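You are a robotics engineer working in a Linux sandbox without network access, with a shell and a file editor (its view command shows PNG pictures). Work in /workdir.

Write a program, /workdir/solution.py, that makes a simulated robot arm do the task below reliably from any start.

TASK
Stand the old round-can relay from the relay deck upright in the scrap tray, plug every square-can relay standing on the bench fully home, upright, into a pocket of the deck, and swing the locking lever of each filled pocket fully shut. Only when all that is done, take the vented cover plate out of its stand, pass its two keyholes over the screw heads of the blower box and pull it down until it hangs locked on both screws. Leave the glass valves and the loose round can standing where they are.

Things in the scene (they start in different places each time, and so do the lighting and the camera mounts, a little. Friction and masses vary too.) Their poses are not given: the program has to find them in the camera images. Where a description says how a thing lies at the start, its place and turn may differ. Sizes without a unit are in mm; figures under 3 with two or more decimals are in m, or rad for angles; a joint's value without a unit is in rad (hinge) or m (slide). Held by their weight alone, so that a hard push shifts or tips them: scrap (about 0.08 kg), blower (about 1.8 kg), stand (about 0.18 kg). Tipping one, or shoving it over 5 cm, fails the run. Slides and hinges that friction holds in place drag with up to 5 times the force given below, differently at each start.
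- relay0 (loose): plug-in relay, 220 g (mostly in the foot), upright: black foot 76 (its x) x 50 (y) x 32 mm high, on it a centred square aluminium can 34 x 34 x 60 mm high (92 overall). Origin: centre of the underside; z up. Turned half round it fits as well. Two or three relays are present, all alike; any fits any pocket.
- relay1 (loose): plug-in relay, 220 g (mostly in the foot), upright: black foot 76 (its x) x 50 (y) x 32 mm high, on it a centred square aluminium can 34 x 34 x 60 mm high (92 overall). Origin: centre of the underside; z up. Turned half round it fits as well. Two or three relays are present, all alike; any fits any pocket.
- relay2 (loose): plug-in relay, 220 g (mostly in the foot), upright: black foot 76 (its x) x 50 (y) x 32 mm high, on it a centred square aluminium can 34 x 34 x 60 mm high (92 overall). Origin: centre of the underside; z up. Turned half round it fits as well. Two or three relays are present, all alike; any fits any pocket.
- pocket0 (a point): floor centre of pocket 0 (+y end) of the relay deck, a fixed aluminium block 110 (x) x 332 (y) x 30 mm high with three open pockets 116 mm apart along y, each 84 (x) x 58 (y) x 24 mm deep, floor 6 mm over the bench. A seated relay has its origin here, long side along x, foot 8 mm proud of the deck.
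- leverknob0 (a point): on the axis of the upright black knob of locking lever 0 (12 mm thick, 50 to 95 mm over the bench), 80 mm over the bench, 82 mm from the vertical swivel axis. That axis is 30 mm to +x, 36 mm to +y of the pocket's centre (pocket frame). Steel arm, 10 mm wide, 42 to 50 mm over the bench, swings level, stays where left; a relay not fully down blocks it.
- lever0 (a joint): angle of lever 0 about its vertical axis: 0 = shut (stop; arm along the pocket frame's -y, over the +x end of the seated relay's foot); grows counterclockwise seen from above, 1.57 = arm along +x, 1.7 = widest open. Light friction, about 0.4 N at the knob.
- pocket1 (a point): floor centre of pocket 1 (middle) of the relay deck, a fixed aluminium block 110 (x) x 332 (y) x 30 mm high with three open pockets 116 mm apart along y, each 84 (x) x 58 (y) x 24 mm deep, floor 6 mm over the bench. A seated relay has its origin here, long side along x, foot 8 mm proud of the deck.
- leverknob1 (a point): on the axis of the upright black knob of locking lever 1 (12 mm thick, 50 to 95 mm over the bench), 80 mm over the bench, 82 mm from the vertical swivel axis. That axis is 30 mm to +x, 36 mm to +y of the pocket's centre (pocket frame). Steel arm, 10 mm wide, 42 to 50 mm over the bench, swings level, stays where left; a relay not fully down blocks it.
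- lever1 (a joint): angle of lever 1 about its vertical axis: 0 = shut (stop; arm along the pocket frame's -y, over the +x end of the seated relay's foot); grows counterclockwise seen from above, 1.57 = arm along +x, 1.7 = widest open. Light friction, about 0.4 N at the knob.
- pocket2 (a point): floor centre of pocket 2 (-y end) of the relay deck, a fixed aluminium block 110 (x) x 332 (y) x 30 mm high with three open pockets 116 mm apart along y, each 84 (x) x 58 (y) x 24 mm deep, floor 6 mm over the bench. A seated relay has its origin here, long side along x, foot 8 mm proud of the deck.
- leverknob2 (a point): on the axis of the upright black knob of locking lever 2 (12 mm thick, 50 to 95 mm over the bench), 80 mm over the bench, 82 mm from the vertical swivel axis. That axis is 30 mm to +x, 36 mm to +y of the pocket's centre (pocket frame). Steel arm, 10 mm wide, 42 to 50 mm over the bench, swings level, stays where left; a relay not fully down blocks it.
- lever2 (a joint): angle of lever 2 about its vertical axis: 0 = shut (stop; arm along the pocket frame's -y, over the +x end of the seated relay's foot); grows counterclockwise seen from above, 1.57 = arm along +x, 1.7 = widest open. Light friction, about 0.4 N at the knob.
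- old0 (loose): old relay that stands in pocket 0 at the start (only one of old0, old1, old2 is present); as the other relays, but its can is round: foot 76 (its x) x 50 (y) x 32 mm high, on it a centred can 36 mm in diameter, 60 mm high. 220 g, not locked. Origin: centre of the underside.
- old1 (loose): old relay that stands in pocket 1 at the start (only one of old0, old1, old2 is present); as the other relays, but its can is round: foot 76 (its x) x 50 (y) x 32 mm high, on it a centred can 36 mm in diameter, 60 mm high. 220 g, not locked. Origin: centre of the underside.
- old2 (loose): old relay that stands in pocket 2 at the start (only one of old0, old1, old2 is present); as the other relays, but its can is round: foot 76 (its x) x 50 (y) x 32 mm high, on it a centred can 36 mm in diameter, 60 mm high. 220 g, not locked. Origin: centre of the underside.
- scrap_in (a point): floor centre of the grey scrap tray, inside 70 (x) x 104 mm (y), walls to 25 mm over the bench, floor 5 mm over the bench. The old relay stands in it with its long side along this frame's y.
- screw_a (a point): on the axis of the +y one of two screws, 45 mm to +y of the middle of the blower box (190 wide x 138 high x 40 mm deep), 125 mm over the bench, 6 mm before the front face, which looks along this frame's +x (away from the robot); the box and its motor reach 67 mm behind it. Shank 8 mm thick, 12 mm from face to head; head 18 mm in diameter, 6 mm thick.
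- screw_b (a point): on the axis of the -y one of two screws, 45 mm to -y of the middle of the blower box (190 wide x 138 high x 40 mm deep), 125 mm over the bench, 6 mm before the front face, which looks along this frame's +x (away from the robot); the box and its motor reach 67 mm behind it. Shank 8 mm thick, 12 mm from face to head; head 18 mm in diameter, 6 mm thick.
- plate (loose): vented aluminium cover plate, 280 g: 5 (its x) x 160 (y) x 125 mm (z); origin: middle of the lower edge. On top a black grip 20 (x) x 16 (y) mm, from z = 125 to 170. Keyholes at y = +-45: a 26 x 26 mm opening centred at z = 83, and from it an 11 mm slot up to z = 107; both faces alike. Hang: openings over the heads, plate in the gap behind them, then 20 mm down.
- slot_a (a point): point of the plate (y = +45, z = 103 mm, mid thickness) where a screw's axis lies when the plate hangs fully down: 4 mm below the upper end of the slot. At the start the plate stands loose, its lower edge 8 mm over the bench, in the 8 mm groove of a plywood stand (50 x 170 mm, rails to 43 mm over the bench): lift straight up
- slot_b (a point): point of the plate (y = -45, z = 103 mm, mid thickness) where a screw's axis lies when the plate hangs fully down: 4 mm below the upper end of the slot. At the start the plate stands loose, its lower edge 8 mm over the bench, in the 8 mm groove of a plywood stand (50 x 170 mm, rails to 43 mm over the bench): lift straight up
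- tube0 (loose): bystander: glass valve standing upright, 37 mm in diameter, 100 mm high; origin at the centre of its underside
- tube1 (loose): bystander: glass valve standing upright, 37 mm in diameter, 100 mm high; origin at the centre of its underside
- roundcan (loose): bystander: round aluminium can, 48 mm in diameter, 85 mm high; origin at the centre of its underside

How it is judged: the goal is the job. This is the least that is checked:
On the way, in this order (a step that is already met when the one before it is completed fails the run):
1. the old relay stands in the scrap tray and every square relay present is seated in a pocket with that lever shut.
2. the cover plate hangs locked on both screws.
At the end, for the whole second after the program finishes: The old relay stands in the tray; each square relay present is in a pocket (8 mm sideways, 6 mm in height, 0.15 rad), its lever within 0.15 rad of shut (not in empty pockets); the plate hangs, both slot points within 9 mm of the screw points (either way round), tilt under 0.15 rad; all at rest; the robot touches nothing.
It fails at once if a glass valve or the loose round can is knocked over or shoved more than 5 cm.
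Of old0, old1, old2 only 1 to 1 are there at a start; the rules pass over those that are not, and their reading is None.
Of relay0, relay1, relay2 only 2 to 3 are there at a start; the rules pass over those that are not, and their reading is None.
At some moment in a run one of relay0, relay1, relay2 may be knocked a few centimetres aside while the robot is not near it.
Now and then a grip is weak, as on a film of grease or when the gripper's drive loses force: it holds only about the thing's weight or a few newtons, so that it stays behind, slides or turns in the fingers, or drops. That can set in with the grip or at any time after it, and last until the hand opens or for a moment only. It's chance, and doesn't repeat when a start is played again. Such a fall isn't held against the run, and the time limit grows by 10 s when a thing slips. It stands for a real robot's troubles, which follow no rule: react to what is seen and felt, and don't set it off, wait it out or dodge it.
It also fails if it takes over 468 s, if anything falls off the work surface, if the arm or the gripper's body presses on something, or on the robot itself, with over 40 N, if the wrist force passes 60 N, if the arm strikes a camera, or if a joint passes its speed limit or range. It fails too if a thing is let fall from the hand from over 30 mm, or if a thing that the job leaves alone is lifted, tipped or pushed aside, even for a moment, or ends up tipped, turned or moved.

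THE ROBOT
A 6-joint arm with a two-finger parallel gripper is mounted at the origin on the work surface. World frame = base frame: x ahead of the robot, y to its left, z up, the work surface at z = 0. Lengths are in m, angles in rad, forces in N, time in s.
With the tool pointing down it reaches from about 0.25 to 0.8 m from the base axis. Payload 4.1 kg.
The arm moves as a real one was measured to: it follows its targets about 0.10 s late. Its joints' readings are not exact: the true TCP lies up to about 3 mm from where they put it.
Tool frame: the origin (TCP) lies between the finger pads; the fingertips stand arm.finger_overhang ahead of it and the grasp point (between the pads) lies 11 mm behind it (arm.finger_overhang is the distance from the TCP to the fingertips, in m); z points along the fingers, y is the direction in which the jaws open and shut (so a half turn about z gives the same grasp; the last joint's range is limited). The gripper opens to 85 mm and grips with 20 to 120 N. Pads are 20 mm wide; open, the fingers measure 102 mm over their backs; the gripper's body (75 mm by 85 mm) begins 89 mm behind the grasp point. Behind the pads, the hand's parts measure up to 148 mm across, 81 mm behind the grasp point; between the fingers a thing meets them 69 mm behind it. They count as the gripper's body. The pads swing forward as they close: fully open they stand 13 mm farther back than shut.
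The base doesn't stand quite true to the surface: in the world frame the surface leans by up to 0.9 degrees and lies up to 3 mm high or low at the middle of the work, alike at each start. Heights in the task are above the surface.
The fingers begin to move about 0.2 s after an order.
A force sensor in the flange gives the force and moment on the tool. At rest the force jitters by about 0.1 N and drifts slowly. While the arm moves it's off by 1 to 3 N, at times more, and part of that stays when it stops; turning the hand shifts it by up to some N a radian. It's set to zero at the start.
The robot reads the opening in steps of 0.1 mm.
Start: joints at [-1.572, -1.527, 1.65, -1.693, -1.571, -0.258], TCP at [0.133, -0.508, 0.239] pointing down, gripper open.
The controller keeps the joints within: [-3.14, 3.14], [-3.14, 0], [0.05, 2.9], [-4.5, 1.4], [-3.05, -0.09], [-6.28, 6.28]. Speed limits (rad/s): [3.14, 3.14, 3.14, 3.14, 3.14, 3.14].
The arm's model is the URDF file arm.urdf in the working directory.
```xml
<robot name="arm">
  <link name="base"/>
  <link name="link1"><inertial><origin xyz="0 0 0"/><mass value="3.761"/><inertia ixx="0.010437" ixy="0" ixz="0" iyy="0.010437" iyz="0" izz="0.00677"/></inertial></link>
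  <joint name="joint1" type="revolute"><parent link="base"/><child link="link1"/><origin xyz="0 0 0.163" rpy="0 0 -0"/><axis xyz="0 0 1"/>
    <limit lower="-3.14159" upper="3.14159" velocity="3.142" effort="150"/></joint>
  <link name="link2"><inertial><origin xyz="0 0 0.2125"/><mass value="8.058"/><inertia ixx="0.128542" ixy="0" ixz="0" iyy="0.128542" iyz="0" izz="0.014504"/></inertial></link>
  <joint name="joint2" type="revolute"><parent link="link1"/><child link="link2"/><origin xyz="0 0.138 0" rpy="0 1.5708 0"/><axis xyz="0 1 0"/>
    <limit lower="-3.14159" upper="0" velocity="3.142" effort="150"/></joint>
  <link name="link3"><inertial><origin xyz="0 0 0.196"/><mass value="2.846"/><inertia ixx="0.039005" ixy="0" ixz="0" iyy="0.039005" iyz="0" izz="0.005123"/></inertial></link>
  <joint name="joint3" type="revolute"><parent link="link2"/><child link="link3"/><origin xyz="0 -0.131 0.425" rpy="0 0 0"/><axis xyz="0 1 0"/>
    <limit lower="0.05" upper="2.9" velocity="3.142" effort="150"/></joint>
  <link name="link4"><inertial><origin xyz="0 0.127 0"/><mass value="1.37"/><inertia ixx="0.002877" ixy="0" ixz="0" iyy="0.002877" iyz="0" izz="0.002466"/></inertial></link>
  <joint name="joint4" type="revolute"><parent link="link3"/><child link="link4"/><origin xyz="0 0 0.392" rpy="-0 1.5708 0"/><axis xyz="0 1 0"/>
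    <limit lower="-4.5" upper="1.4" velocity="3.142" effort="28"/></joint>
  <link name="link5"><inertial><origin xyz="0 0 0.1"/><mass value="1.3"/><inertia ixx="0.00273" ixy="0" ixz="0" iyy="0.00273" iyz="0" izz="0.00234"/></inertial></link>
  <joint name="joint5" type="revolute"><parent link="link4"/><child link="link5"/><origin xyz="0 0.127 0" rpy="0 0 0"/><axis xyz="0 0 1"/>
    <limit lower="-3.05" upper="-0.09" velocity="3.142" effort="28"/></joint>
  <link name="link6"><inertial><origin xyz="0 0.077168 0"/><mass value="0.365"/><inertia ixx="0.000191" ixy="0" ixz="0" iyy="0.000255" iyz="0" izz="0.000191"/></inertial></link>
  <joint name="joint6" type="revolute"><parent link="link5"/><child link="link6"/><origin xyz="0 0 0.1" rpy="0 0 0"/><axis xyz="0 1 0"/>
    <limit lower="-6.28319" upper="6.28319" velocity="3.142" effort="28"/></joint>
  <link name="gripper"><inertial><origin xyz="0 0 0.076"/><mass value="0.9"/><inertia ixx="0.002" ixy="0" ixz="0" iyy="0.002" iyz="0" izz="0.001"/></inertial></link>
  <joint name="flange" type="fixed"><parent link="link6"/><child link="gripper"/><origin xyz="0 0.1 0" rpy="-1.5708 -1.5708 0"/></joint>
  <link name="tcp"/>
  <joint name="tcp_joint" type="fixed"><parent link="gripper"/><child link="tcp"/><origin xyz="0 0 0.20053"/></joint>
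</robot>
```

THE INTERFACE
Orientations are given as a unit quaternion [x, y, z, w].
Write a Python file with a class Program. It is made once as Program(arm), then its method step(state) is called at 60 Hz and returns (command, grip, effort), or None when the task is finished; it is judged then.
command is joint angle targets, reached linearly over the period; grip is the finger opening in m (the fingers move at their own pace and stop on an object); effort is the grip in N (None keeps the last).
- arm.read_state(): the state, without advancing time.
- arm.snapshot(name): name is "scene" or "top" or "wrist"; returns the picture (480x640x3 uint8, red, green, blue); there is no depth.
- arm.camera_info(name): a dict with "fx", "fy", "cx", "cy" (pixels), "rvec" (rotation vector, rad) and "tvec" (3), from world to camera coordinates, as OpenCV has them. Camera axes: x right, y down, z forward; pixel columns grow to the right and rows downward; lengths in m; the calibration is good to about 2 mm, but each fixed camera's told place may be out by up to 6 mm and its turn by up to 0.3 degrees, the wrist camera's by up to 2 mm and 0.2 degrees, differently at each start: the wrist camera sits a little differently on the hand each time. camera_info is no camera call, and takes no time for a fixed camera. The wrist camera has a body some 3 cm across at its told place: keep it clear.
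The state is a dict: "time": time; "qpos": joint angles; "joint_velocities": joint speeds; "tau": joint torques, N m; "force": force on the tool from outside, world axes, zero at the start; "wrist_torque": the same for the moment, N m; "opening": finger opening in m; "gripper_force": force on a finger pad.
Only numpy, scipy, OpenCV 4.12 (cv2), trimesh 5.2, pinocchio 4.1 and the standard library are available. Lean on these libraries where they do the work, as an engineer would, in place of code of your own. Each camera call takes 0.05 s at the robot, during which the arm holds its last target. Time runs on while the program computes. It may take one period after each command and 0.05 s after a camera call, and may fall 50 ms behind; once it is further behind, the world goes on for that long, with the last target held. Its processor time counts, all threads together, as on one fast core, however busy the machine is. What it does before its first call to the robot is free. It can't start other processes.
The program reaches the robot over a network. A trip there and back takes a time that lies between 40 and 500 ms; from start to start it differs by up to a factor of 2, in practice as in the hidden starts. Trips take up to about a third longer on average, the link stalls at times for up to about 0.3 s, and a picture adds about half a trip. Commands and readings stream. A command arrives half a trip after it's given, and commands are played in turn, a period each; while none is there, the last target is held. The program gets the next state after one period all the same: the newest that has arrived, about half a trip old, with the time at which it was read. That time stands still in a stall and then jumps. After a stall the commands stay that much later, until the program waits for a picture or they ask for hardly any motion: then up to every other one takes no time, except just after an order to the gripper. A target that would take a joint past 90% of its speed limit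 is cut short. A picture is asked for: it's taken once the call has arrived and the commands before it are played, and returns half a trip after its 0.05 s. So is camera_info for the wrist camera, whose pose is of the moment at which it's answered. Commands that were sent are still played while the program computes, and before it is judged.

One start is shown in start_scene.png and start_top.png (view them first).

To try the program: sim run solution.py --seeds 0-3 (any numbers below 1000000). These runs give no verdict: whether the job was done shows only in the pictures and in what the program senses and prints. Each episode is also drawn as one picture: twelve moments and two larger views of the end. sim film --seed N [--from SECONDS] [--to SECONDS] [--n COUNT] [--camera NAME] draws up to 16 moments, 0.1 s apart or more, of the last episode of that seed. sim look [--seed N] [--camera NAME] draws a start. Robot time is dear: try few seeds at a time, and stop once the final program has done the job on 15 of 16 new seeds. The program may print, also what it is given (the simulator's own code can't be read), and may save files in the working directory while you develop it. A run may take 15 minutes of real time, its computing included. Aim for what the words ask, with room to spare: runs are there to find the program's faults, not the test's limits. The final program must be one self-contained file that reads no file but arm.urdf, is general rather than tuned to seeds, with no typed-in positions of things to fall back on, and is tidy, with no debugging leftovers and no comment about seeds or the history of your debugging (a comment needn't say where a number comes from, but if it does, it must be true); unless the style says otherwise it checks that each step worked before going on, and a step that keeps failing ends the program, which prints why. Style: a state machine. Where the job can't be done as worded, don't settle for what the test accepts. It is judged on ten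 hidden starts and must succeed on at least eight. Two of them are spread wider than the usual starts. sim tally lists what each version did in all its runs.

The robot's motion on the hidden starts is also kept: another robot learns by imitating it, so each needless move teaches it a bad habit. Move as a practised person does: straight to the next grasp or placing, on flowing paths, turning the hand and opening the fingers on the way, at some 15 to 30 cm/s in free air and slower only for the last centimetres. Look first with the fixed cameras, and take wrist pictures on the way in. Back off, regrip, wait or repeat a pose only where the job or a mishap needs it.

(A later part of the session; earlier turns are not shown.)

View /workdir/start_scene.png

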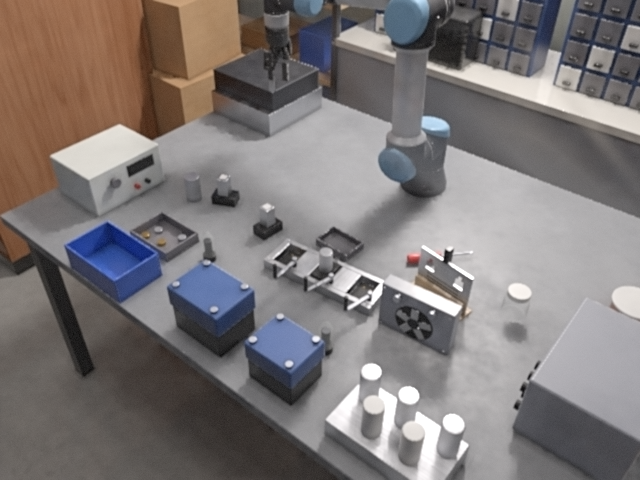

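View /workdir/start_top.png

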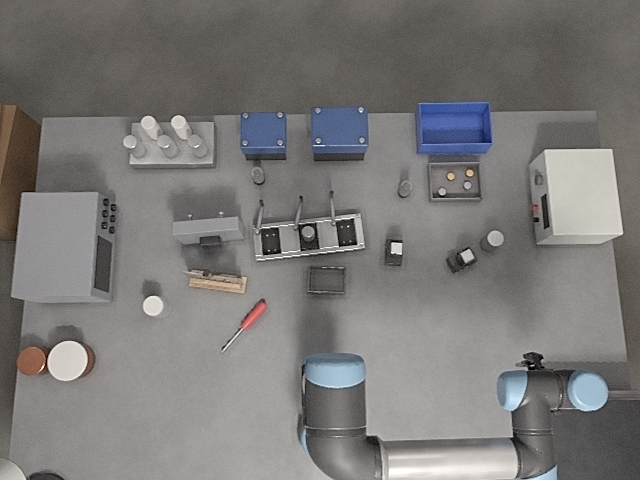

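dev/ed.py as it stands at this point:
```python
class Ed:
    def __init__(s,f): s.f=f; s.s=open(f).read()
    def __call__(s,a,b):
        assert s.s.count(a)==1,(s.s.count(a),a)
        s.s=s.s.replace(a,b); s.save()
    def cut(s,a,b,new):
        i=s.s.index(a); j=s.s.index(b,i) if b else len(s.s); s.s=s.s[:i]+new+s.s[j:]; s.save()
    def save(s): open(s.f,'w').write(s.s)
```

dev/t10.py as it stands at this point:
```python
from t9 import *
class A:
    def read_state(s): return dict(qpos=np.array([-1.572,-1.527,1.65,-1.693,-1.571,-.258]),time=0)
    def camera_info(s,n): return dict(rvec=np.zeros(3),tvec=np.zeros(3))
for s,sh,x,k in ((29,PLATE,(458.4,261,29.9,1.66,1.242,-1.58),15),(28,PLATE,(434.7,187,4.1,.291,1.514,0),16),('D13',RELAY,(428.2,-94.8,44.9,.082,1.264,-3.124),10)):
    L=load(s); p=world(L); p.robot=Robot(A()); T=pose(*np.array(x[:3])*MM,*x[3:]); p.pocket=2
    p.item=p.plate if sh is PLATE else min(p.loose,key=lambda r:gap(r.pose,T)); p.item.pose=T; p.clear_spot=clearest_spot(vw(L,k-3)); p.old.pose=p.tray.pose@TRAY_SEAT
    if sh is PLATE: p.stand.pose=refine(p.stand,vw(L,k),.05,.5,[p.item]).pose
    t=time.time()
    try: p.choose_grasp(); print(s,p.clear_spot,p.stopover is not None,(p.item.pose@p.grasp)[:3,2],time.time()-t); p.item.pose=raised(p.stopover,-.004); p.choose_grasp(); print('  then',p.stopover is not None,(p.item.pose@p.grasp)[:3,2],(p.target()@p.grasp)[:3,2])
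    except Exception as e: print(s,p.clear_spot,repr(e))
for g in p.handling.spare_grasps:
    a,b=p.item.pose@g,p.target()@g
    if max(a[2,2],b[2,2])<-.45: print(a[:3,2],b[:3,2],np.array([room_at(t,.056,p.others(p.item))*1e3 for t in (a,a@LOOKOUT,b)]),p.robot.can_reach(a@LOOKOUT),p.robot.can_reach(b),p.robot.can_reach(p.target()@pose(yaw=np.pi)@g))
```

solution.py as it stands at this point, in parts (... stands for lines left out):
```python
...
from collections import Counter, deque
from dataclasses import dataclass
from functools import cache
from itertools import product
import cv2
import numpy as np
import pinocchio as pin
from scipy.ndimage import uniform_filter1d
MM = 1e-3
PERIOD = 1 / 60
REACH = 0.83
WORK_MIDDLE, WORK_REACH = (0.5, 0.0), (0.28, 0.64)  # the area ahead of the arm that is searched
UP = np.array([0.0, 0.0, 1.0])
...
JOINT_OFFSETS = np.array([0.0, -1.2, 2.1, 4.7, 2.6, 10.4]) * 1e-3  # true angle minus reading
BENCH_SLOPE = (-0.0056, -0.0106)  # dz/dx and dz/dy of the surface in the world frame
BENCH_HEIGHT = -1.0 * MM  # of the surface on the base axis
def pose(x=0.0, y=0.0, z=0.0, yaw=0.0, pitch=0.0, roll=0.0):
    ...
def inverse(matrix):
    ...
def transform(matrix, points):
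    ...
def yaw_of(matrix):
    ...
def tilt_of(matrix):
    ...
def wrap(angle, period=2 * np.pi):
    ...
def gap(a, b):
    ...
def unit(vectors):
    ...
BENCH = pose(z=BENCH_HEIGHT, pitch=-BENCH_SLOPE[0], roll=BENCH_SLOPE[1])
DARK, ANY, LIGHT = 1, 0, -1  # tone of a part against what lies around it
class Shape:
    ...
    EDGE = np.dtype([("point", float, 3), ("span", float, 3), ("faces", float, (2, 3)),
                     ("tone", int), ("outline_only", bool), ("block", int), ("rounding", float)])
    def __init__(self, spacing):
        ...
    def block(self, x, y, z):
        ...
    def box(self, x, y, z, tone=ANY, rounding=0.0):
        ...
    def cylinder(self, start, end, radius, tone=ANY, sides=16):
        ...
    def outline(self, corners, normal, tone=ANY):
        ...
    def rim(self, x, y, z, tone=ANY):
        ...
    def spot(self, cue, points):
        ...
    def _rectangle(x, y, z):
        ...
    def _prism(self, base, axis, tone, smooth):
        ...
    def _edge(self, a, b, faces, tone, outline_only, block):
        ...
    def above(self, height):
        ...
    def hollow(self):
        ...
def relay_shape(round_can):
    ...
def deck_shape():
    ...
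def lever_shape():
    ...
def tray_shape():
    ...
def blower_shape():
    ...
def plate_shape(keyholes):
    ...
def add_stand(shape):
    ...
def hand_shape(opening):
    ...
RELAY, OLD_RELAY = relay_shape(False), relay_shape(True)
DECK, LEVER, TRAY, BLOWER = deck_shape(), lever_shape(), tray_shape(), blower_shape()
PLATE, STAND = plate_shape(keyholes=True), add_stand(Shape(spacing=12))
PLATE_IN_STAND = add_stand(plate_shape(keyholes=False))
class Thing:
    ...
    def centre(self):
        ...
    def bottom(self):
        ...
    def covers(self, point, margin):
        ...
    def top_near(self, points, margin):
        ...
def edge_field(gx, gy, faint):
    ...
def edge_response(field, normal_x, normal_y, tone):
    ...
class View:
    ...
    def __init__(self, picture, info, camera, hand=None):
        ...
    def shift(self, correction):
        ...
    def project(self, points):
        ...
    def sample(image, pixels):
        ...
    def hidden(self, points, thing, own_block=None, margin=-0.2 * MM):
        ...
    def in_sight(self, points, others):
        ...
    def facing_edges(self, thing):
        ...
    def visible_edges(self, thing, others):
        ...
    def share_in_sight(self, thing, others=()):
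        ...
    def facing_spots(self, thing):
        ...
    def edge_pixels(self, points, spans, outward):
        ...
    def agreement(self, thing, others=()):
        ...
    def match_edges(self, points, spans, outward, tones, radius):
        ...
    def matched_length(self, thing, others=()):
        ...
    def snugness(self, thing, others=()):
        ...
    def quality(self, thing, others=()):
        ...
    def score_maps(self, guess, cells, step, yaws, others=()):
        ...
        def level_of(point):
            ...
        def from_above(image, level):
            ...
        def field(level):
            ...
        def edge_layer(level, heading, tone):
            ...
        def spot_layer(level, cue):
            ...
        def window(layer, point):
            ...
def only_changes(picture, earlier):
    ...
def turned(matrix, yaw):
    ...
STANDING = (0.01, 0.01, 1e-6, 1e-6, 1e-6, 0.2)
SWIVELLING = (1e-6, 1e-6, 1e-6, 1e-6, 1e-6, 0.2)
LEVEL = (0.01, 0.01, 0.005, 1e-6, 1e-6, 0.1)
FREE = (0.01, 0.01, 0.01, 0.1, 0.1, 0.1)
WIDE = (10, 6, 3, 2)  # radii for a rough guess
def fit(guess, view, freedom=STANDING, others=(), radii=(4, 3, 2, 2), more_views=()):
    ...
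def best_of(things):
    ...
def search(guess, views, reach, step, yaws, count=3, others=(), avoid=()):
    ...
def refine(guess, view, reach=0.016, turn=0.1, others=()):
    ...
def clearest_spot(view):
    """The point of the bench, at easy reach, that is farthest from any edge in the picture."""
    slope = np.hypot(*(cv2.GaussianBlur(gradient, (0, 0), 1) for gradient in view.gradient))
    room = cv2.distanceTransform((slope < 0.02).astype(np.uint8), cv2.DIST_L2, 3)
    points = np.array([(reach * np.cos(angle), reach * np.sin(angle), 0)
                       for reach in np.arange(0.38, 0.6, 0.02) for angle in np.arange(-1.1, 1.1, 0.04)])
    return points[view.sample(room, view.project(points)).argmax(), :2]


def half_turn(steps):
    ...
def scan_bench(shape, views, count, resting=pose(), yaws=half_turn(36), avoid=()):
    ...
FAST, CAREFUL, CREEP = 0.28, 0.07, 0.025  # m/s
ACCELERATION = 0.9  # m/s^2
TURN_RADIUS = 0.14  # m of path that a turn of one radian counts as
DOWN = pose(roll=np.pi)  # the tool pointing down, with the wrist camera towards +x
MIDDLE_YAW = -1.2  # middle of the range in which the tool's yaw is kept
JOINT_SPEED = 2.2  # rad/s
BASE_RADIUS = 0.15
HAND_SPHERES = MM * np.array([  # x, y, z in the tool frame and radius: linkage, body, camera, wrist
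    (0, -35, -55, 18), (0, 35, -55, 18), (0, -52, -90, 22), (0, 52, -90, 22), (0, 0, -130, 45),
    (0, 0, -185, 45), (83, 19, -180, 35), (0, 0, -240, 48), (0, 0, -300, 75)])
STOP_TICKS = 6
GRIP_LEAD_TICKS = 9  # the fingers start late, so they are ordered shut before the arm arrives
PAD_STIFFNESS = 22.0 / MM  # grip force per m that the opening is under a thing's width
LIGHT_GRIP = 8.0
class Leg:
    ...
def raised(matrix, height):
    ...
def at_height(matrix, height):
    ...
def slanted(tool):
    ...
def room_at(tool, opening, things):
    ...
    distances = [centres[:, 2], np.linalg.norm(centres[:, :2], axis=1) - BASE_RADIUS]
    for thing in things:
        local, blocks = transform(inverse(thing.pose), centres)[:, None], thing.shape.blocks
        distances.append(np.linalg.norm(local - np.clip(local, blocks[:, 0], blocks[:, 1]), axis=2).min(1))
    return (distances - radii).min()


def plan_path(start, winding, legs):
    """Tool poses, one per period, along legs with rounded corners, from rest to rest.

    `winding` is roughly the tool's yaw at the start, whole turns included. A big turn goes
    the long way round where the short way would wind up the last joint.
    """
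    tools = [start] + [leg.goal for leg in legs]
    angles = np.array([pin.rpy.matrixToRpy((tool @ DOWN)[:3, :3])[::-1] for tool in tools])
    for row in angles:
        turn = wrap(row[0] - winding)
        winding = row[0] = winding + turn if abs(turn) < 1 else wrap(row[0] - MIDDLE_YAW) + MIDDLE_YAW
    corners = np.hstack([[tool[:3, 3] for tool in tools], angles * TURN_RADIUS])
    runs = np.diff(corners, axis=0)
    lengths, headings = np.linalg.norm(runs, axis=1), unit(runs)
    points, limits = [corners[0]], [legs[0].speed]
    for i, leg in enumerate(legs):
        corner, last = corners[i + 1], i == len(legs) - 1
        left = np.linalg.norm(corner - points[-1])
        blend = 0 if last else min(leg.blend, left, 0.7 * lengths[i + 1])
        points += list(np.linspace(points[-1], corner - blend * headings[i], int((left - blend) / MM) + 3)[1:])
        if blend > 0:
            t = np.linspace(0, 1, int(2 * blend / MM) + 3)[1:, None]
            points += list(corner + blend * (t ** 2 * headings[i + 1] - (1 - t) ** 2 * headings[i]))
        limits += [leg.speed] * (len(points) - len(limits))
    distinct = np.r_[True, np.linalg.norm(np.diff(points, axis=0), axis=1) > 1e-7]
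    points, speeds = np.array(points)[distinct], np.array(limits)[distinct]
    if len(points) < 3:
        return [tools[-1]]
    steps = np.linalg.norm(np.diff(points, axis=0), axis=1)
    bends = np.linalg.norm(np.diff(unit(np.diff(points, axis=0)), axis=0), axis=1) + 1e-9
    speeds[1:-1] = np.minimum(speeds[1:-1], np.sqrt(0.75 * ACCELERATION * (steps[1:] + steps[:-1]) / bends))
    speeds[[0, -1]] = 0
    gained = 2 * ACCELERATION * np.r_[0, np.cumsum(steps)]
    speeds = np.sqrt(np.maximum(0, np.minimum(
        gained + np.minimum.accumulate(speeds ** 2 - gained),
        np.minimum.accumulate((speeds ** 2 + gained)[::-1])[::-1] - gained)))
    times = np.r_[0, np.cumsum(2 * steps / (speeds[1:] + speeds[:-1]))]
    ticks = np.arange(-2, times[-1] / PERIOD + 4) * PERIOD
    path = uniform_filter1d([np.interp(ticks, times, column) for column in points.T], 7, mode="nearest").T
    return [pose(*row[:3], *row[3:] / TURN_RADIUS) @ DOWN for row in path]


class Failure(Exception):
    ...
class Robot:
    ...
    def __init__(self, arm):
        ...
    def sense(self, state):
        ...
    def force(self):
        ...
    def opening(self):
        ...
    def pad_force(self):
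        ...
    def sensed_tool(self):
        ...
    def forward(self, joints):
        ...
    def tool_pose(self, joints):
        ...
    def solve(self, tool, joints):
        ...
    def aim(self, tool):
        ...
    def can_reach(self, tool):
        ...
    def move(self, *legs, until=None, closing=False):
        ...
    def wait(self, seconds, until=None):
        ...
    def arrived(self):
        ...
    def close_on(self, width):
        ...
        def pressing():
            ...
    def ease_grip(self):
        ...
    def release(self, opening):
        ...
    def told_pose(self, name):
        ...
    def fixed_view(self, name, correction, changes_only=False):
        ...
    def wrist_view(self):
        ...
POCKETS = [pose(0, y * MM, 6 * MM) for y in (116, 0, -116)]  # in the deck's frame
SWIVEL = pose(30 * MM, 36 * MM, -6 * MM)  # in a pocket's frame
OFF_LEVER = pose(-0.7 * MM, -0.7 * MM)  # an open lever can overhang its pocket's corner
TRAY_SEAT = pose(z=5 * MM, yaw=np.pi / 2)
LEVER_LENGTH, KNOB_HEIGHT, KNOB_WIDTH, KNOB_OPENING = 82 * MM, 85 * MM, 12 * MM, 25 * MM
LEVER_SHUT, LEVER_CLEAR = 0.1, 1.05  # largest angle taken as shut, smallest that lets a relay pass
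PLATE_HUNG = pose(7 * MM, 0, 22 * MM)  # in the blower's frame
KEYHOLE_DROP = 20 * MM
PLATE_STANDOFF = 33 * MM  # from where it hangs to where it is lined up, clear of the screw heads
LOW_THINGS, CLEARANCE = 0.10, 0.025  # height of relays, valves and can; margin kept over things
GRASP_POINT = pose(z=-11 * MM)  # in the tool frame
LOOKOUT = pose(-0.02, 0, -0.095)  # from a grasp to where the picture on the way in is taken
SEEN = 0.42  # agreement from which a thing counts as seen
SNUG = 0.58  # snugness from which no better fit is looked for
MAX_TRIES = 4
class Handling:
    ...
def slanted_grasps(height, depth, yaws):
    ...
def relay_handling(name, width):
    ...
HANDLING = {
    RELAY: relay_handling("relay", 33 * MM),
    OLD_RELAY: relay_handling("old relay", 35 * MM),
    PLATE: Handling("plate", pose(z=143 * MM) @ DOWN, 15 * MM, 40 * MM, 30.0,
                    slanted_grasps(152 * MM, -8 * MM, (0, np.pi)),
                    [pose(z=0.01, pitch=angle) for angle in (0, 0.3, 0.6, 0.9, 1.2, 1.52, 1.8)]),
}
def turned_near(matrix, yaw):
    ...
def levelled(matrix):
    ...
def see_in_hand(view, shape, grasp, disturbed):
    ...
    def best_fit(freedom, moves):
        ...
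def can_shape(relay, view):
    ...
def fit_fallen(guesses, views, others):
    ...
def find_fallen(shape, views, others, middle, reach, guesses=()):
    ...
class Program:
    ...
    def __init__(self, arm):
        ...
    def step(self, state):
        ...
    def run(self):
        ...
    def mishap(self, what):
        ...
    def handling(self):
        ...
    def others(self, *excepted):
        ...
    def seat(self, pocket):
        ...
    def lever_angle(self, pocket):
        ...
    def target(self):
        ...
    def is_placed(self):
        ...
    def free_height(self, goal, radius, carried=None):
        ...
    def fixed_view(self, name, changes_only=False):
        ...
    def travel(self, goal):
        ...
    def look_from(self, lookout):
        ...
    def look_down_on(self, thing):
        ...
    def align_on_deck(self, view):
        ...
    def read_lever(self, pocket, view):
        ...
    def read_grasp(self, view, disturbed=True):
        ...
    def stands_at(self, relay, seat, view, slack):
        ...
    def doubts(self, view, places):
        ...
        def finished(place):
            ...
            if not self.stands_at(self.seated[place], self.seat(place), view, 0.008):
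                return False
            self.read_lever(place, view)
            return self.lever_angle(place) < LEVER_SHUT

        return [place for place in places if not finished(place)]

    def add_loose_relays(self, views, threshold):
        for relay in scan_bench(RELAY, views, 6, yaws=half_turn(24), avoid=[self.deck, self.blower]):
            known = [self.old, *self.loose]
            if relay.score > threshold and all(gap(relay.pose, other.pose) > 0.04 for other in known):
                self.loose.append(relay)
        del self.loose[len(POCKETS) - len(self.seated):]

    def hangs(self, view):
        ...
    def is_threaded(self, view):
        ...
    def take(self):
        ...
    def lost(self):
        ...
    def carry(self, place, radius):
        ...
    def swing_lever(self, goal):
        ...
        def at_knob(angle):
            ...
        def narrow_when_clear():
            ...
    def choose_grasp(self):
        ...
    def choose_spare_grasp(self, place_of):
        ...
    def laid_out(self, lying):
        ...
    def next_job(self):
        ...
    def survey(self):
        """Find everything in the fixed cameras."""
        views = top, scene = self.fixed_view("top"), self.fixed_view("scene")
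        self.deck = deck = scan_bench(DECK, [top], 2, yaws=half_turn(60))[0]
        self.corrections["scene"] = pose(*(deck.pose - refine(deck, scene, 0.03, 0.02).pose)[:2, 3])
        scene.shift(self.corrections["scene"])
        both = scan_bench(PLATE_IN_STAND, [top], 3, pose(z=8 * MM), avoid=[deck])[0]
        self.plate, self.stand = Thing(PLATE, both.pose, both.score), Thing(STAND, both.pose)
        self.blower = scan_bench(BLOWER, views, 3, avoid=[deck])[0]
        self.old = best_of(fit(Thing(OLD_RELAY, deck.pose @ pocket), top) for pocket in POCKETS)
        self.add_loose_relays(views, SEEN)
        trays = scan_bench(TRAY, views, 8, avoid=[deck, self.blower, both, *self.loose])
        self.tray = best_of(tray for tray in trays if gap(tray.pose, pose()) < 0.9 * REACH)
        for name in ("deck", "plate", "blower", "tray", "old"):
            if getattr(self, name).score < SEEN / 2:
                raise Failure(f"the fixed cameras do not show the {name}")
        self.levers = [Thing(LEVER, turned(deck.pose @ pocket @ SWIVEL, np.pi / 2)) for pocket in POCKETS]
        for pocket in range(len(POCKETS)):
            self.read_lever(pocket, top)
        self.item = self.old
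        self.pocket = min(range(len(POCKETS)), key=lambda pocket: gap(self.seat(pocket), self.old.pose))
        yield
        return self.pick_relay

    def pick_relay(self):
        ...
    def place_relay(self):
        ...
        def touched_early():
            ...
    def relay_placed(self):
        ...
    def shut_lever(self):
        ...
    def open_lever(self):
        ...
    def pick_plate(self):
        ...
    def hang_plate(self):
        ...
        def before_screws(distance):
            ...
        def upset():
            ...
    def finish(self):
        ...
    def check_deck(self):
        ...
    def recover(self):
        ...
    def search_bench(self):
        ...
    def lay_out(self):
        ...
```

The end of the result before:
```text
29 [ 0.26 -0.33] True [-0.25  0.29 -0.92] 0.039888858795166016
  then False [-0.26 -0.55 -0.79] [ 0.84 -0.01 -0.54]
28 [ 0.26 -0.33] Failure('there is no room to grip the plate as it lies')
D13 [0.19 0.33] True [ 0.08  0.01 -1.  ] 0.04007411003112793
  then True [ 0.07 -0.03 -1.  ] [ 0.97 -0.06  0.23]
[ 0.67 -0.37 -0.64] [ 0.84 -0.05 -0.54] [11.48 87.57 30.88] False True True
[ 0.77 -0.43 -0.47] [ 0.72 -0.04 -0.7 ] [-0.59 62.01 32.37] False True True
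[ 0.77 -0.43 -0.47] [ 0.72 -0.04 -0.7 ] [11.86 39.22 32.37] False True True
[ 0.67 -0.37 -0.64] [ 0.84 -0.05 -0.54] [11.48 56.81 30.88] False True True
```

```bash
cd /workdir; python3 - <<'E'
import sys; sys.path.insert(0,'dev')
from ed import Ed
R=Ed('solution.py')
R("def plan_path(",'''def round_the_base(start, legs):
    """The legs, with a bend put into any that would pass close by the robot's base."""
    for leg in legs:
        origin, run = start[:3, 3], (leg.goal - start)[:3, 3]
        share = -(origin[:2] @ run[:2]) / (run[:2] @ run[:2] + 1e-9)
        nearest = origin + share * run
        if 0.1 < share < 0.9 and np.linalg.norm(nearest[:2]) < 0.3 < np.linalg.norm(run):
            yield Leg(pose(*0.42 * unit(nearest[:2]), nearest[2], yaw_of(start)) @ DOWN, blend=0.15)
        yield leg
        start = leg.goal


def plan_path(''')
R("    tools = [start] + [leg.goal for leg in legs]\n","    legs = list(round_the_base(start, legs))\n    tools = [start] + [leg.goal for leg in legs]\n")
R("np.arange(0.38, 0.6, 0.02)","np.arange(0.42, 0.6, 0.02)")
R.cut("    def add_loose_relays","    def hangs","")
R("        self.add_loose_relays(views, SEEN)\n","""        for relay in scan_bench(RELAY, views, 7, yaws=half_turn(24), avoid=[deck, self.blower]):
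            needed = (0.3, 0.3, SEEN, np.inf)[len(self.loose)]  # there are two or three
            if relay.score > needed and all(gap(relay.pose, other.pose) > 0.045 for other in self.loose):
                self.loose.append(relay)
""")
E
OMP_NUM_THREADS=1 python3 dev/t10.py | head -5; sed -n '/^# -* motion/,$p' solution.py; awk 'length>120' solution.py; wc -l solution.py
```

```text
29 [ 0.26 -0.33] True [-0.25  0.29 -0.92] 0.05205583572387695
  then False [-0.26 -0.55 -0.79] [ 0.84 -0.01 -0.54]
28 [ 0.26 -0.33] Failure('there is no room to grip the plate as it lies')
D13 [ 0.2  -0.39] True [ 0.08  0.01 -1.  ] 0.04799532890319824
  then True [-0.07 -0.04 -1.  ] [-0.97  0.06  0.23]
# ---------------------------------------------------------------- motion

FAST, CAREFUL, CREEP = 0.28, 0.07, 0.025  # m/s
ACCELERATION = 0.9  # m/s^2
TURN_RADIUS = 0.14  # m of path that a turn of one radian counts as
DOWN = pose(roll=np.pi)  # the tool pointing down, with the wrist camera towards +x
MIDDLE_YAW = -1.2  # middle of the range in which the tool's yaw is kept
JOINT_SPEED = 2.2  # rad/s
BASE_RADIUS = 0.15
HAND_SPHERES = MM * np.array([  # x, y, z in the tool frame and radius: linkage, body, camera, wrist
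    (0, -35, -55, 18), (0, 35, -55, 18), (0, -52, -90, 22), (0, 52, -90, 22), (0, 0, -130, 45),
    (0, 0, -185, 45), (83, 19, -180, 35), (0, 0, -240, 48), (0, 0, -300, 75)])
STOP_TICKS = 6
GRIP_LEAD_TICKS = 9  # the fingers start late, so they are ordered shut before the arm arrives
PAD_STIFFNESS = 22.0 / MM  # grip force per m that the opening is under a thing's width
LIGHT_GRIP = 8.0


@dataclass
class Leg:
    """A straight piece of a path; its end is rounded off, over `blend`, into the next."""
    goal: np.ndarray
    speed: float = FAST
    blend: float = 0.045


def raised(matrix, height):
    return pose(z=height) @ matrix


def at_height(matrix, height):
    return raised(matrix, height - matrix[2, 3])


def slanted(tool):
    return tool[2, 2] > -0.97


def room_at(tool, opening, things):
    """Least distance from fingers, hand, camera and wrist to the things, the bench and the base."""
    fingers = [(x, side * (opening / 2 + 3 * MM), z, 4 * MM)
               for x in (-7 * MM, 7 * MM) for side in (-1, 1) for z in (0, -0.015, -0.03)]
    spheres = np.vstack([fingers, HAND_SPHERES])
    centres, radii = transform(tool, spheres[:, :3]), spheres[:, 3]
    distances = [centres[:, 2], np.linalg.norm(centres[:, :2], axis=1) - BASE_RADIUS]
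    for thing in things:
        local, blocks = transform(inverse(thing.pose), centres)[:, None], thing.shape.blocks
        distances.append(np.linalg.norm(local - np.clip(local, blocks[:, 0], blocks[:, 1]), axis=2).min(1))
    return (distances - radii).min()


def round_the_base(start, legs):
    """The legs, with a bend put into any that would pass close by the robot's base."""
    for leg in legs:
        origin, run = start[:3, 3], (leg.goal - start)[:3, 3]
        share = -(origin[:2] @ run[:2]) / (run[:2] @ run[:2] + 1e-9)
        nearest = origin + share * run
        if 0.1 < share < 0.9 and np.linalg.norm(nearest[:2]) < 0.3 < np.linalg.norm(run):
            yield Leg(pose(*0.42 * unit(nearest[:2]), nearest[2], yaw_of(start)) @ DOWN, blend=0.15)
        yield leg
        start = leg.goal


def plan_path(start, winding, legs):
    """Tool poses, one per period, along legs with rounded corners, from rest to rest.

    `winding` is roughly the tool's yaw at the start, whole turns included. A big turn goes
    the long way round where the short way would wind up the last joint.
    """
    legs = list(round_the_base(start, legs))
    tools = [start] + [leg.goal for leg in legs]
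    angles = np.array([pin.rpy.matrixToRpy((tool @ DOWN)[:3, :3])[::-1] for tool in tools])
    for row in angles:
        turn = wrap(row[0] - winding)
        winding = row[0] = winding + turn if abs(turn) < 1 else wrap(row[0] - MIDDLE_YAW) + MIDDLE_YAW
    corners = np.hstack([[tool[:3, 3] for tool in tools], angles * TURN_RADIUS])
    runs = np.diff(corners, axis=0)
    lengths, headings = np.linalg.norm(runs, axis=1), unit(runs)
    points, limits = [corners[0]], [legs[0].speed]
    for i, leg in enumerate(legs):
        corner, last = corners[i + 1], i == len(legs) - 1
        left = np.linalg.norm(corner - points[-1])
        blend = 0 if last else min(leg.blend, left, 0.7 * lengths[i + 1])
        points += list(np.linspace(points[-1], corner - blend * headings[i], int((left - blend) / MM) + 3)[1:])
        if blend > 0:
            t = np.linspace(0, 1, int(2 * blend / MM) + 3)[1:, None]
            points += list(corner + blend * (t ** 2 * headings[i + 1] - (1 - t) ** 2 * headings[i]))
        limits += [leg.speed] * (len(points) - len(limits))
    distinct = np.r_[True, np.linalg.norm(np.diff(points, axis=0), axis=1) > 1e-7]
    points, speeds = np.array(points)[distinct], np.array(limits)[distinct]
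    if len(points) < 3:
        return [tools[-1]]
    steps = np.linalg.norm(np.diff(points, axis=0), axis=1)
    bends = np.linalg.norm(np.diff(unit(np.diff(points, axis=0)), axis=0), axis=1) + 1e-9
    speeds[1:-1] = np.minimum(speeds[1:-1], np.sqrt(0.75 * ACCELERATION * (steps[1:] + steps[:-1]) / bends))
    speeds[[0, -1]] = 0
    gained = 2 * ACCELERATION * np.r_[0, np.cumsum(steps)]
    speeds = np.sqrt(np.maximum(0, np.minimum(
        gained + np.minimum.accumulate(speeds ** 2 - gained),
        np.minimum.accumulate((speeds ** 2 + gained)[::-1])[::-1] - gained)))
    times = np.r_[0, np.cumsum(2 * steps / (speeds[1:] + speeds[:-1]))]
    ticks = np.arange(-2, times[-1] / PERIOD + 4) * PERIOD
    path = uniform_filter1d([np.interp(ticks, times, column) for column in points.T], 7, mode="nearest").T
    return [pose(*row[:3], *row[3:] / TURN_RADIUS) @ DOWN for row in path]


class Failure(Exception):
    """The job cannot go on."""


class Robot:
    """Arm, hand and cameras. Methods that take time are generators that yield once per period."""

    def __init__(self, arm):
        self.arm = arm
        self.model = pin.buildModelFromUrdf("arm.urdf")
        self.data = self.model.createData()
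        self.tcp = self.model.getFrameId("tcp")
        self.readings = deque(maxlen=5)
        self.sense(arm.read_state())
        self.joints = np.array(self.state["qpos"])
        self.home = self.tool = self.tool_pose(self.joints)
        self.first_pictures = {}
        self.grip, self.effort = 0.085, 25.0
        self.cameras = {name: arm.camera_info(name) for name in ("top", "scene", "wrist")}
        self.mount = inverse(self.forward(self.joints)) @ self.told_pose("wrist")

    def sense(self, state):
        self.state = state
        self.readings.append(state)

    @property
    def force(self):
        return np.mean([reading["force"] for reading in self.readings], axis=0)

    @property
    def opening(self):
        return self.state["opening"]

    @property
    def pad_force(self):
        return self.state["gripper_force"]

    @property
    def sensed_tool(self):
        return self.tool_pose(self.state["qpos"])

    def forward(self, joints):
        pin.framesForwardKinematics(self.model, self.data, joints)
        return self.data.oMf[self.tcp].homogeneous

    def tool_pose(self, joints):
        return inverse(BENCH) @ self.forward(joints + JOINT_OFFSETS)

    def solve(self, tool, joints):
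        """Joint targets, near the given ones, for a tool pose."""
        for _ in range(12):
            error = pin.log6(inverse(self.tool_pose(joints)) @ tool).vector
            if np.abs(error).max() < 2e-5:
                inside = (joints > self.model.lowerPositionLimit + 0.03) & (joints < self.model.upperPositionLimit - 0.03)
                return joints if inside.all() else None
            jacobian = pin.computeFrameJacobian(self.model, self.data, joints + JOINT_OFFSETS, self.tcp)
            joints = joints + np.clip(np.linalg.solve(jacobian, error), -0.4, 0.4)
        return None

    def aim(self, tool):
        """Step to a tool pose close by: in one period, or in more if a joint would be too fast."""
        joints = self.solve(tool, self.joints)
        if joints is None or np.abs(joints - self.joints).max() > 0.2:
            raise Failure(f"the point {tool[:3, 3].round(3)} is out of reach")
        self.tool = tool
        ticks = int(np.abs(joints - self.joints).max() / (JOINT_SPEED * PERIOD)) + 1
        for target in np.linspace(self.joints, joints, ticks + 1)[1:]:
            self.joints = target
            yield

    def can_reach(self, tool):
        joints = self.joints
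        for waypoint in plan_path(self.tool, joints[0] - joints[5], [Leg(raised(tool, 0.15))])[::5]:
            joints = self.solve(waypoint, joints)
            if joints is None or joints[2] < 0.25:
                return False
        return True

    def move(self, *legs, until=None, closing=False):
        """Follow legs. Brakes and returns True as soon as `until` holds."""
        path = plan_path(self.tool, self.joints[0] - self.joints[5], legs)
        for tick, tool in enumerate(path):
            if closing and tick >= len(path) - GRIP_LEAD_TICKS:
                self.grip = 0.0
            stride = pin.log6(inverse(self.tool) @ tool).vector
            yield from self.aim(tool)
            if until and until():
                for share in np.linspace(1, 0, STOP_TICKS)[1:]:
                    yield from self.aim(self.tool @ pin.exp6(share * stride).homogeneous)
                return True
        return False

    def wait(self, seconds, until=None):
        for _ in range(round(seconds / PERIOD)):
            yield
            if until and until():
                return True
        return False

    def arrived(self):
        """Whether the readings, which come late, have caught up with the commands."""
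        return np.linalg.norm((self.sensed_tool - self.tool)[:3, 3]) < 3 * MM

    def close_on(self, width):
        """Close the fingers; returns whether they hold something of this width."""
        def pressing():
            openings = [reading["opening"] for reading in self.readings]
            fresh = self.state["time"] > self.readings[0]["time"]
            return fresh and np.ptp(openings) < 0.4 * MM and self.opening < width + 3 * MM

        self.grip = 0.0
        yield from self.wait(2.5, pressing)
        return abs(self.opening - width) < 3 * MM

    def ease_grip(self):
        """Hold so lightly that a thing which touches down early slides instead of being pressed."""
        if self.grip == 0:
            self.grip = self.opening + max(self.pad_force - LIGHT_GRIP, 0) / PAD_STIFFNESS

    def release(self, opening):
        self.grip = opening
        yield from self.wait(0.3)

    def told_pose(self, name):
        camera = pose(*self.cameras[name]["tvec"])
        camera[:3, :3] = pin.exp3(np.asarray(self.cameras[name]["rvec"], float))
        return inverse(camera)

    def fixed_view(self, name, correction, changes_only=False):
        picture = self.arm.snapshot(name)
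        first = self.first_pictures.setdefault(name, picture)
        return View(only_changes(picture, first) if changes_only else picture, self.cameras[name],
                    correction @ inverse(BENCH) @ self.told_pose(name))

    def wrist_view(self):
        yield from self.wait(0.1)
        picture = self.arm.snapshot("wrist")
        self.readings.clear()
        self.sense(self.arm.read_state())
        tool = self.sensed_tool
        return View(picture, self.cameras["wrist"], tool @ self.mount, Thing(hand_shape(self.opening), tool))


# ---------------------------------------------------------------- the job

POCKETS = [pose(0, y * MM, 6 * MM) for y in (116, 0, -116)]  # in the deck's frame
SWIVEL = pose(30 * MM, 36 * MM, -6 * MM)  # in a pocket's frame
OFF_LEVER = pose(-0.7 * MM, -0.7 * MM)  # an open lever can overhang its pocket's corner
TRAY_SEAT = pose(z=5 * MM, yaw=np.pi / 2)
LEVER_LENGTH, KNOB_HEIGHT, KNOB_WIDTH, KNOB_OPENING = 82 * MM, 85 * MM, 12 * MM, 25 * MM
LEVER_SHUT, LEVER_CLEAR = 0.1, 1.05  # largest angle taken as shut, smallest that lets a relay pass
PLATE_HUNG = pose(7 * MM, 0, 22 * MM)  # in the blower's frame
KEYHOLE_DROP = 20 * MM
PLATE_STANDOFF = 33 * MM  # from where it hangs to where it is lined up, clear of the screw heads
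LOW_THINGS, CLEARANCE = 0.10, 0.025  # height of relays, valves and can; margin kept over things
GRASP_POINT = pose(z=-11 * MM)  # in the tool frame
LOOKOUT = pose(-0.02, 0, -0.095)  # from a grasp to where the picture on the way in is taken

SEEN = 0.42  # agreement from which a thing counts as seen
SNUG = 0.58  # snugness from which no better fit is looked for
MAX_TRIES = 4


@dataclass
class Handling:
    """How a kind of thing is gripped, and how it may lie after a fall."""
    name: str
    grasp: np.ndarray  # the tool in the thing's frame
    width: float  # opening read with the pads pressed on
    opening: float
    effort: float
    spare_grasps: list
    resting_poses: list


def slanted_grasps(height, depth, yaws):
    return [pose(z=height, yaw=yaw, pitch=pitch) @ DOWN @ pose(z=depth)
            for yaw in yaws for pitch in np.linspace(-1.8, 1.8, 19)]


def relay_handling(name, width):
    """Gripped along its long side: the open fingers stay over its foot, clear of its neighbours."""
    leaning = [pose(z=0.04, pitch=tilt) @ pose(yaw=spin) for tilt in (0.5, 1.0, 1.5) for spin in half_turn(4)]
    return Handling(name, pose(z=66 * MM, yaw=-np.pi / 2) @ DOWN, width, 56 * MM, 20.0,
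                    slanted_grasps(74 * MM, 7 * MM, np.arange(4) * np.pi / 2), [pose(z=0.015), *leaning])


HANDLING = {
    RELAY: relay_handling("relay", 33 * MM),
    OLD_RELAY: relay_handling("old relay", 35 * MM),
    PLATE: Handling("plate", pose(z=143 * MM) @ DOWN, 15 * MM, 40 * MM, 30.0,
                    slanted_grasps(152 * MM, -8 * MM, (0, np.pi)),
                    [pose(z=0.01, pitch=angle) for angle in (0, 0.3, 0.6, 0.9, 1.2, 1.52, 1.8)]),
}


def turned_near(matrix, yaw):
    """A thing's pose, or the same turned half round: whichever is nearer to a yaw."""
    return matrix if abs(wrap(yaw_of(matrix) - yaw)) <= np.pi / 2 else matrix @ pose(yaw=np.pi)


def levelled(matrix):
    """A pose made upright if it nearly is."""
    return pose(*matrix[:3, 3], yaw_of(matrix)) if tilt_of(matrix) < 0.06 else matrix


def see_in_hand(view, shape, grasp, disturbed):
    """The thing between the fingers, scored by snugness. It may have slid or swung in them.

    It takes a clearly better fit to believe that, unless the pads have been `disturbed`.
    """
    tool = view.hand[0].pose
    expected = view.matched_length(Thing(shape, tool @ inverse(grasp)))[1]

    def best_fit(freedom, moves):
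        fits = [fit(Thing(shape, tool @ GRASP_POINT @ move @ inverse(grasp @ GRASP_POINT)), view, freedom, radii=WIDE)
                for move in moves]
        for thing in fits:
            matched, total = view.matched_length(thing)
            sideways = (inverse(tool) @ thing.pose @ grasp @ GRASP_POINT)[:2, 3]
            thing.score = matched / max(total, expected) - (np.linalg.norm(sideways) / 0.035) ** 2
        return best_of(fits)

    held = best_fit(LEVEL, [pose(x, yaw=yaw) for x in (-0.002, 0.002) for yaw in (-0.04, 0, 0.04)] + [pose(z=0.005)])
    slid = [pose(x, 0, z, yaw) for x, yaw in ((-0.004, 0), (0.004, 0), (0, 0), (0, -0.12), (0, 0.12))
< truncated lines 337-681 >
...(POCKETS))) - set(self.seated))
        return self.pick_relay

    # ---- states

    def survey(self):
        """Find everything in the fixed cameras."""
        views = top, scene = self.fixed_view("top"), self.fixed_view("scene")
        self.deck = deck = scan_bench(DECK, [top], 2, yaws=half_turn(60))[0]
        self.corrections["scene"] = pose(*(deck.pose - refine(deck, scene, 0.03, 0.02).pose)[:2, 3])
        scene.shift(self.corrections["scene"])
        both = scan_bench(PLATE_IN_STAND, [top], 3, pose(z=8 * MM), avoid=[deck])[0]
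        self.plate, self.stand = Thing(PLATE, both.pose, both.score), Thing(STAND, both.pose)
        self.blower = scan_bench(BLOWER, views, 3, avoid=[deck])[0]
        self.old = best_of(fit(Thing(OLD_RELAY, deck.pose @ pocket), top) for pocket in POCKETS)
        for relay in scan_bench(RELAY, views, 7, yaws=half_turn(24), avoid=[deck, self.blower]):
            needed = (0.3, 0.3, SEEN, np.inf)[len(self.loose)]  # there are two or three
            if relay.score > needed and all(gap(relay.pose, other.pose) > 0.045 for other in self.loose):
                self.loose.append(relay)
        trays = scan_bench(TRAY, views, 8, avoid=[deck, self.blower, both, *self.loose])
        self.tray = best_of(tray for tray in trays if gap(tray.pose, pose()) < 0.9 * REACH)
        for name in ("deck", "plate", "blower", "tray", "old"):
            if getattr(self, name).score < SEEN / 2:
                raise Failure(f"the fixed cameras do not show the {name}")
        self.levers = [Thing(LEVER, turned(deck.pose @ pocket @ SWIVEL, np.pi / 2)) for pocket in POCKETS]
        for pocket in range(len(POCKETS)):
            self.read_lever(pocket, top)
        self.item = self.old
        self.pocket = min(range(len(POCKETS)), key=lambda pocket: gap(self.seat(pocket), self.old.pose))
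        yield
        return self.pick_relay

    def pick_relay(self):
        """Look at the relay on the way in, wherever it has got to, and grip its can."""
        relay = self.item
        if self.lever_angle(self.pocket) < LEVER_CLEAR and self.pocket not in self.seated:
            return self.open_lever
        self.choose_grasp()
        view = yield from self.look_from(relay.pose @ self.grasp @ LOOKOUT)
        if not self.aligned:
            self.align_on_deck(view)
        others = self.others(relay)
        if self.earlier_views:
            found = fit(relay, view, FREE, others, WIDE, self.earlier_views)
        else:
            found = refine(relay, view, 0.012, 0.15, others)
            if found.score < 0.6 and relay is not self.old:
                found = best_of([found, *search(relay, [view], 0.09, 3 * MM, half_turn(36), 3, others, others)])
        if found.score < (0.3 if relay is self.old or self.earlier_views else SEEN):
            self.mishap(f"the {self.handling.name} is not where it was")
            return self.recover
        in_pocket = gap(found.pose, self.seat(self.pocket)) < 0.008 and found.pose[2, 3] < 0.01
        relay.pose = self.seat(self.pocket) if in_pocket else levelled(found.pose)
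        if not self.earlier_views:
            self.choose_grasp()
        return (yield from self.take())

    def place_relay(self):
        """Line the relay up over its pocket or the tray, with both in one picture, and set it down."""
        robot, relay = self.robot, self.item
        view = yield from self.carry(raised(self.target(), 0.075), 0.06)
        if not view:
            return self.recover
        holder, slack = (self.tray, 0.018) if relay is self.old else (self.deck, 0.008)
        seen = refine(holder, view, 0.7 * slack, 2 * slack, self.others(holder))
        if seen.score > SEEN:
            holder.pose = seen.pose
        if holder is self.deck:
            self.read_lever(self.pocket, view)
        goal, rest = raised(self.target(), -1.5 * MM) @ self.grasp, robot.force[2]

        def touched_early():
            if robot.tool[2, 3] < goal[2, 3] + 0.032:
                robot.ease_grip()
            return robot.force[2] - rest > 8 and robot.sensed_tool[2, 3] > goal[2, 3] + 0.01

        early = yield from robot.move(Leg(raised(goal, 0.048), 0.15, 0.012), Leg(raised(goal, 0.005), CAREFUL, 0),
                                      Leg(goal, CREEP), until=touched_early)
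        if not early:
            yield from robot.wait(1.5, lambda: touched_early() or robot.arrived())
            early = touched_early()
        if early or self.lost():
            self.mishap(f"the {self.handling.name} came down early")
            view = yield from robot.wrist_view()
            if self.lost() or not self.read_grasp(view):
                relay.pose = self.target()
                return self.recover
            if not self.is_placed():
                robot.grip = 0.0
                return self.place_relay
        yield from robot.release(self.handling.opening)
        return self.relay_placed()

    def relay_placed(self):
        self.item.pose, self.earlier_views = self.target(), []
        if self.item is self.old:
            return self.next_job()
        self.loose.remove(self.item)
        self.seated[self.pocket] = self.item
        return self.shut_lever

    def shut_lever(self):
        """Swing the lever onto its stop, where the knob must press back on the pad."""
        robot = self.robot
        yield from self.swing_lever(0.0)
        felt = yield from robot.wait(0.5, lambda: robot.pad_force > 1.5)
        robot.grip = KNOB_OPENING + 0.01
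        yield from robot.wait(0.1)
        if not felt:
            self.mishap("the lever's stop was not felt")
            return self.check_deck
        return self.next_job()

    def open_lever(self):
        self.mishap("a lever bars the pocket")
        view = yield from self.look_down_on(self.levers[self.pocket])
        if not self.aligned:
            self.align_on_deck(view)
        if self.read_lever(self.pocket, view) and self.lever_angle(self.pocket) < LEVER_CLEAR:
            yield from self.swing_lever(1.45)
        return self.pick_relay

    def pick_plate(self):
        """From above the plate, make sure that the deck is finished; only then grip the plate."""
        plate = self.plate
        self.choose_grasp()
        view = yield from self.look_from(plate.pose @ self.grasp @ LOOKOUT @ pose(0.02, 0, -0.02))
        places = self.doubts(view, set(self.seated).union(["tray"]) - self.confirmed)
        for name in self.corrections:
            if places:
                places = self.doubts(self.fixed_view(name), places)
        if places:
            self.mishap("the deck cannot be seen to be finished")
            return self.check_deck
        self.confirmed = {*self.seated, "tray"}
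        blower = refine(self.blower, view, others=[plate])
        if view.quality(blower, [plate]) > 0.38 and view.share_in_sight(blower, [plate]) > 0.3:
            self.blower.pose = blower.pose
        if np.array_equal(plate.pose, self.stand.pose):
            self.stand.pose = refine(Thing(PLATE_IN_STAND, plate.pose), view, others=[self.blower]).pose
            found = fit(Thing(PLATE, self.stand.pose), view, others=self.others(plate), radii=WIDE)
        else:
            found = fit(plate, view, FREE, self.others(plate), WIDE, self.earlier_views)
        if found.score < 0.3:
            self.mishap("the plate is not where it was")
            return self.recover
        plate.pose = found.pose
        return (yield from self.take())

    def hang_plate(self):
        """Line the keyholes up with the screws, with both in one picture, thread them on and pull down."""
        robot, plate = self.robot, self.plate

        def before_screws(distance):
            return pose(*self.blower.pose[:2, 0] * distance, KEYHOLE_DROP) @ self.target()

        view = yield from self.carry(before_screws(PLATE_STANDOFF), 0.1)
        if not view:
            return self.recover
        for reach, turn, needed in ((0.012, 0.08, 0.3), (0.04, 0.3, 0.4)):
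            blower = refine(refine(self.blower, view, reach, turn, [plate]), view, 0.006, 0.03, [plate])
            if view.snugness(blower, [plate]) > needed:
                self.blower.pose = blower.pose
                break
        threaded, hung = before_screws(0) @ self.grasp, self.target() @ self.grasp
        rest, pad_force = robot.force, robot.pad_force

        def upset():
            if robot.tool[2, 3] < threaded[2, 3] - 0.002 and gap(robot.tool, threaded) < MM:
                robot.ease_grip()
            slid = robot.grip == 0 and abs(robot.pad_force - pad_force) > 1.5
            return slid or np.linalg.norm(robot.force - rest) > 12

        yield from robot.move(Leg(before_screws(0.017) @ self.grasp, CAREFUL, 0.003), Leg(threaded, 0.04, 0.002),
                              Leg(hung, 0.04), until=upset)
        view = yield from robot.wrist_view()
        if self.lost() or not self.read_grasp(view):
            return self.finish
        if self.is_threaded(view):
            return self.finish
        self.mishap("the plate did not go onto the screws")
        robot.grip = 0.0
        yield from robot.move(Leg(at_height(robot.tool, (before_screws(0) @ self.grasp)[2, 3]), CAREFUL))
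        return self.hang_plate

    def finish(self):
        """Let go, rise, and see that the plate hangs by itself."""
        robot = self.robot
        yield from robot.release(self.handling.opening)
        view = yield from self.look_from(robot.tool @ pose(z=-0.08))
        self.plate.pose = self.target()
        if self.hangs(view):
            return None
        self.mishap("the plate does not hang")
        return self.recover

    def check_deck(self):
        """Look closely at the tray and each filled pocket, and redo what is not finished."""
        for place in sorted(self.seated) + ["tray"]:
            relay = self.seated.get(place, self.old)
            if place in self.confirmed:
                continue
            view = yield from self.look_down_on(relay)
            places = {*self.seated, "tray"}
            self.confirmed |= places.difference(self.doubts(view, places))
            if place in self.confirmed:
                continue
            self.item = relay
            self.mishap(f"the {self.handling.name} is not in place or not locked")
            if relay is not self.old:
                self.pocket = place
                if self.stands_at(relay, self.seat(place), view, 0.008):
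                    return self.shut_lever
                self.loose.append(self.seated.pop(place))
            return self.recover
        return self.next_job()

    def recover(self):
        """Look whether the item stands upright below the hand."""
        item, others = self.item, self.others(self.item)
        self.robot.grip, self.earlier_views = self.handling.opening, []
        view = yield from self.look_down_on(item)
        if item is self.plate:
            if self.hangs(view):
                return None
            self.stand.pose = best_of([Thing(STAND, self.stand.pose, SEEN), refine(self.stand, view)]).pose
            leaning = [Thing(PLATE, self.stand.pose @ pose(pitch=pitch)) for pitch in (-0.08, 0, 0.08)]
            found = best_of(fit(refine(guess, view, others=others), view, FREE, others) for guess in leaning)
            if found.score < 0.5:
                return self.search_bench
            item.pose = found.pose
        else:
            for pocket in set(range(len(POCKETS))) - set(self.seated):
                if self.stands_at(item, self.seat(pocket), view, 0.008):
                    item.pose, self.pocket = self.seat(pocket), pocket
                    break
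            else:
                guess = Thing(item.shape, pose(*item.centre[:2]))
                found = best_of([guess, *search(guess, [view], 0.1, 3 * MM, half_turn(36), 3, others, others)])
                if found.score < 0.58 or can_shape(found, view) is not item.shape:
                    return self.search_bench
                item.pose = found.pose
            if self.is_placed():
                return self.relay_placed()
        self.choose_grasp()
        return (yield from self.take())

    def search_bench(self):
        """Clear the fixed cameras' sight, find the item among what has changed, and look at it closely."""
        item, others = self.item, self.others(self.item)
        yield from self.travel(self.robot.home)
        top = self.fixed_view("top")
        self.clear_spot = clearest_spot(top)
        for pocket in set(range(len(POCKETS))) - set(self.seated):
            self.read_lever(pocket, top)
        for relay in set(self.loose) - {item}:
            moved = search(relay, [top], 0.1, 3 * MM, half_turn(24), avoid=self.others(relay, item))
            relay.pose = best_of([Thing(RELAY, relay.pose, 0.55), *moved]).pose
        views = [self.fixed_view(name, changes_only=True) for name in self.corrections]
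        likely = find_fallen(item.shape, views, others, WORK_MIDDLE, WORK_REACH)
        while likely:
            view = yield from self.look_down_on(likely[0])
            found = find_fallen(item.shape, [view, *views], others, likely[0].centre, 0.09, likely)[0]
            upright_relay = item is not self.plate and tilt_of(found.pose) < 0.2
            if found.score > SEEN and not (upright_relay and can_shape(found, view) is not item.shape):
                break
            self.mishap(f"the {self.handling.name} is not found")
            likely = [guess for guess in likely if np.linalg.norm(guess.centre - likely[0].centre) > 0.08]
        else:
            return self.search_bench
        item.pose, self.earlier_views = levelled(found.pose), [view, *views]
        if item is self.plate:
            self.stand.pose = refine(self.stand, view, 0.05, 0.5, [item]).pose
            return self.pick_plate
        if item is self.old:
            self.tray.pose = refine(self.tray, top, 0.03, 0.3, [item]).pose
        return self.relay_placed() if self.is_placed() else self.pick_relay

    def lay_out(self):
        """Lay the fallen item on clear bench, where there is room to grip it so that it can be stood up."""
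        robot, goal = self.robot, self.stopover @ self.grasp
        self.mishap(f"the {self.handling.name} lies too cramped to be stood up")
        cruise = goal[2, 3] + self.free_height(goal, 0.16, self.item)
        dropped = yield from robot.move(Leg(at_height(robot.tool, cruise)), Leg(at_height(goal, cruise)),
                                        Leg(raised(goal, 0.02)), Leg(goal, CAREFUL), until=self.lost)
        yield from robot.release(self.handling.opening)
        if not dropped:
            self.item.pose = self.stopover
        return self.search_bench
                inside = (joints > self.model.lowerPositionLimit + 0.03) & (joints < self.model.upperPositionLimit - 0.03)
    return max(RELAY, OLD_RELAY, key=lambda shape: view.quality(refine(Thing(shape.above(85), relay.pose), view, 0.005)))
1581 solution.py
```

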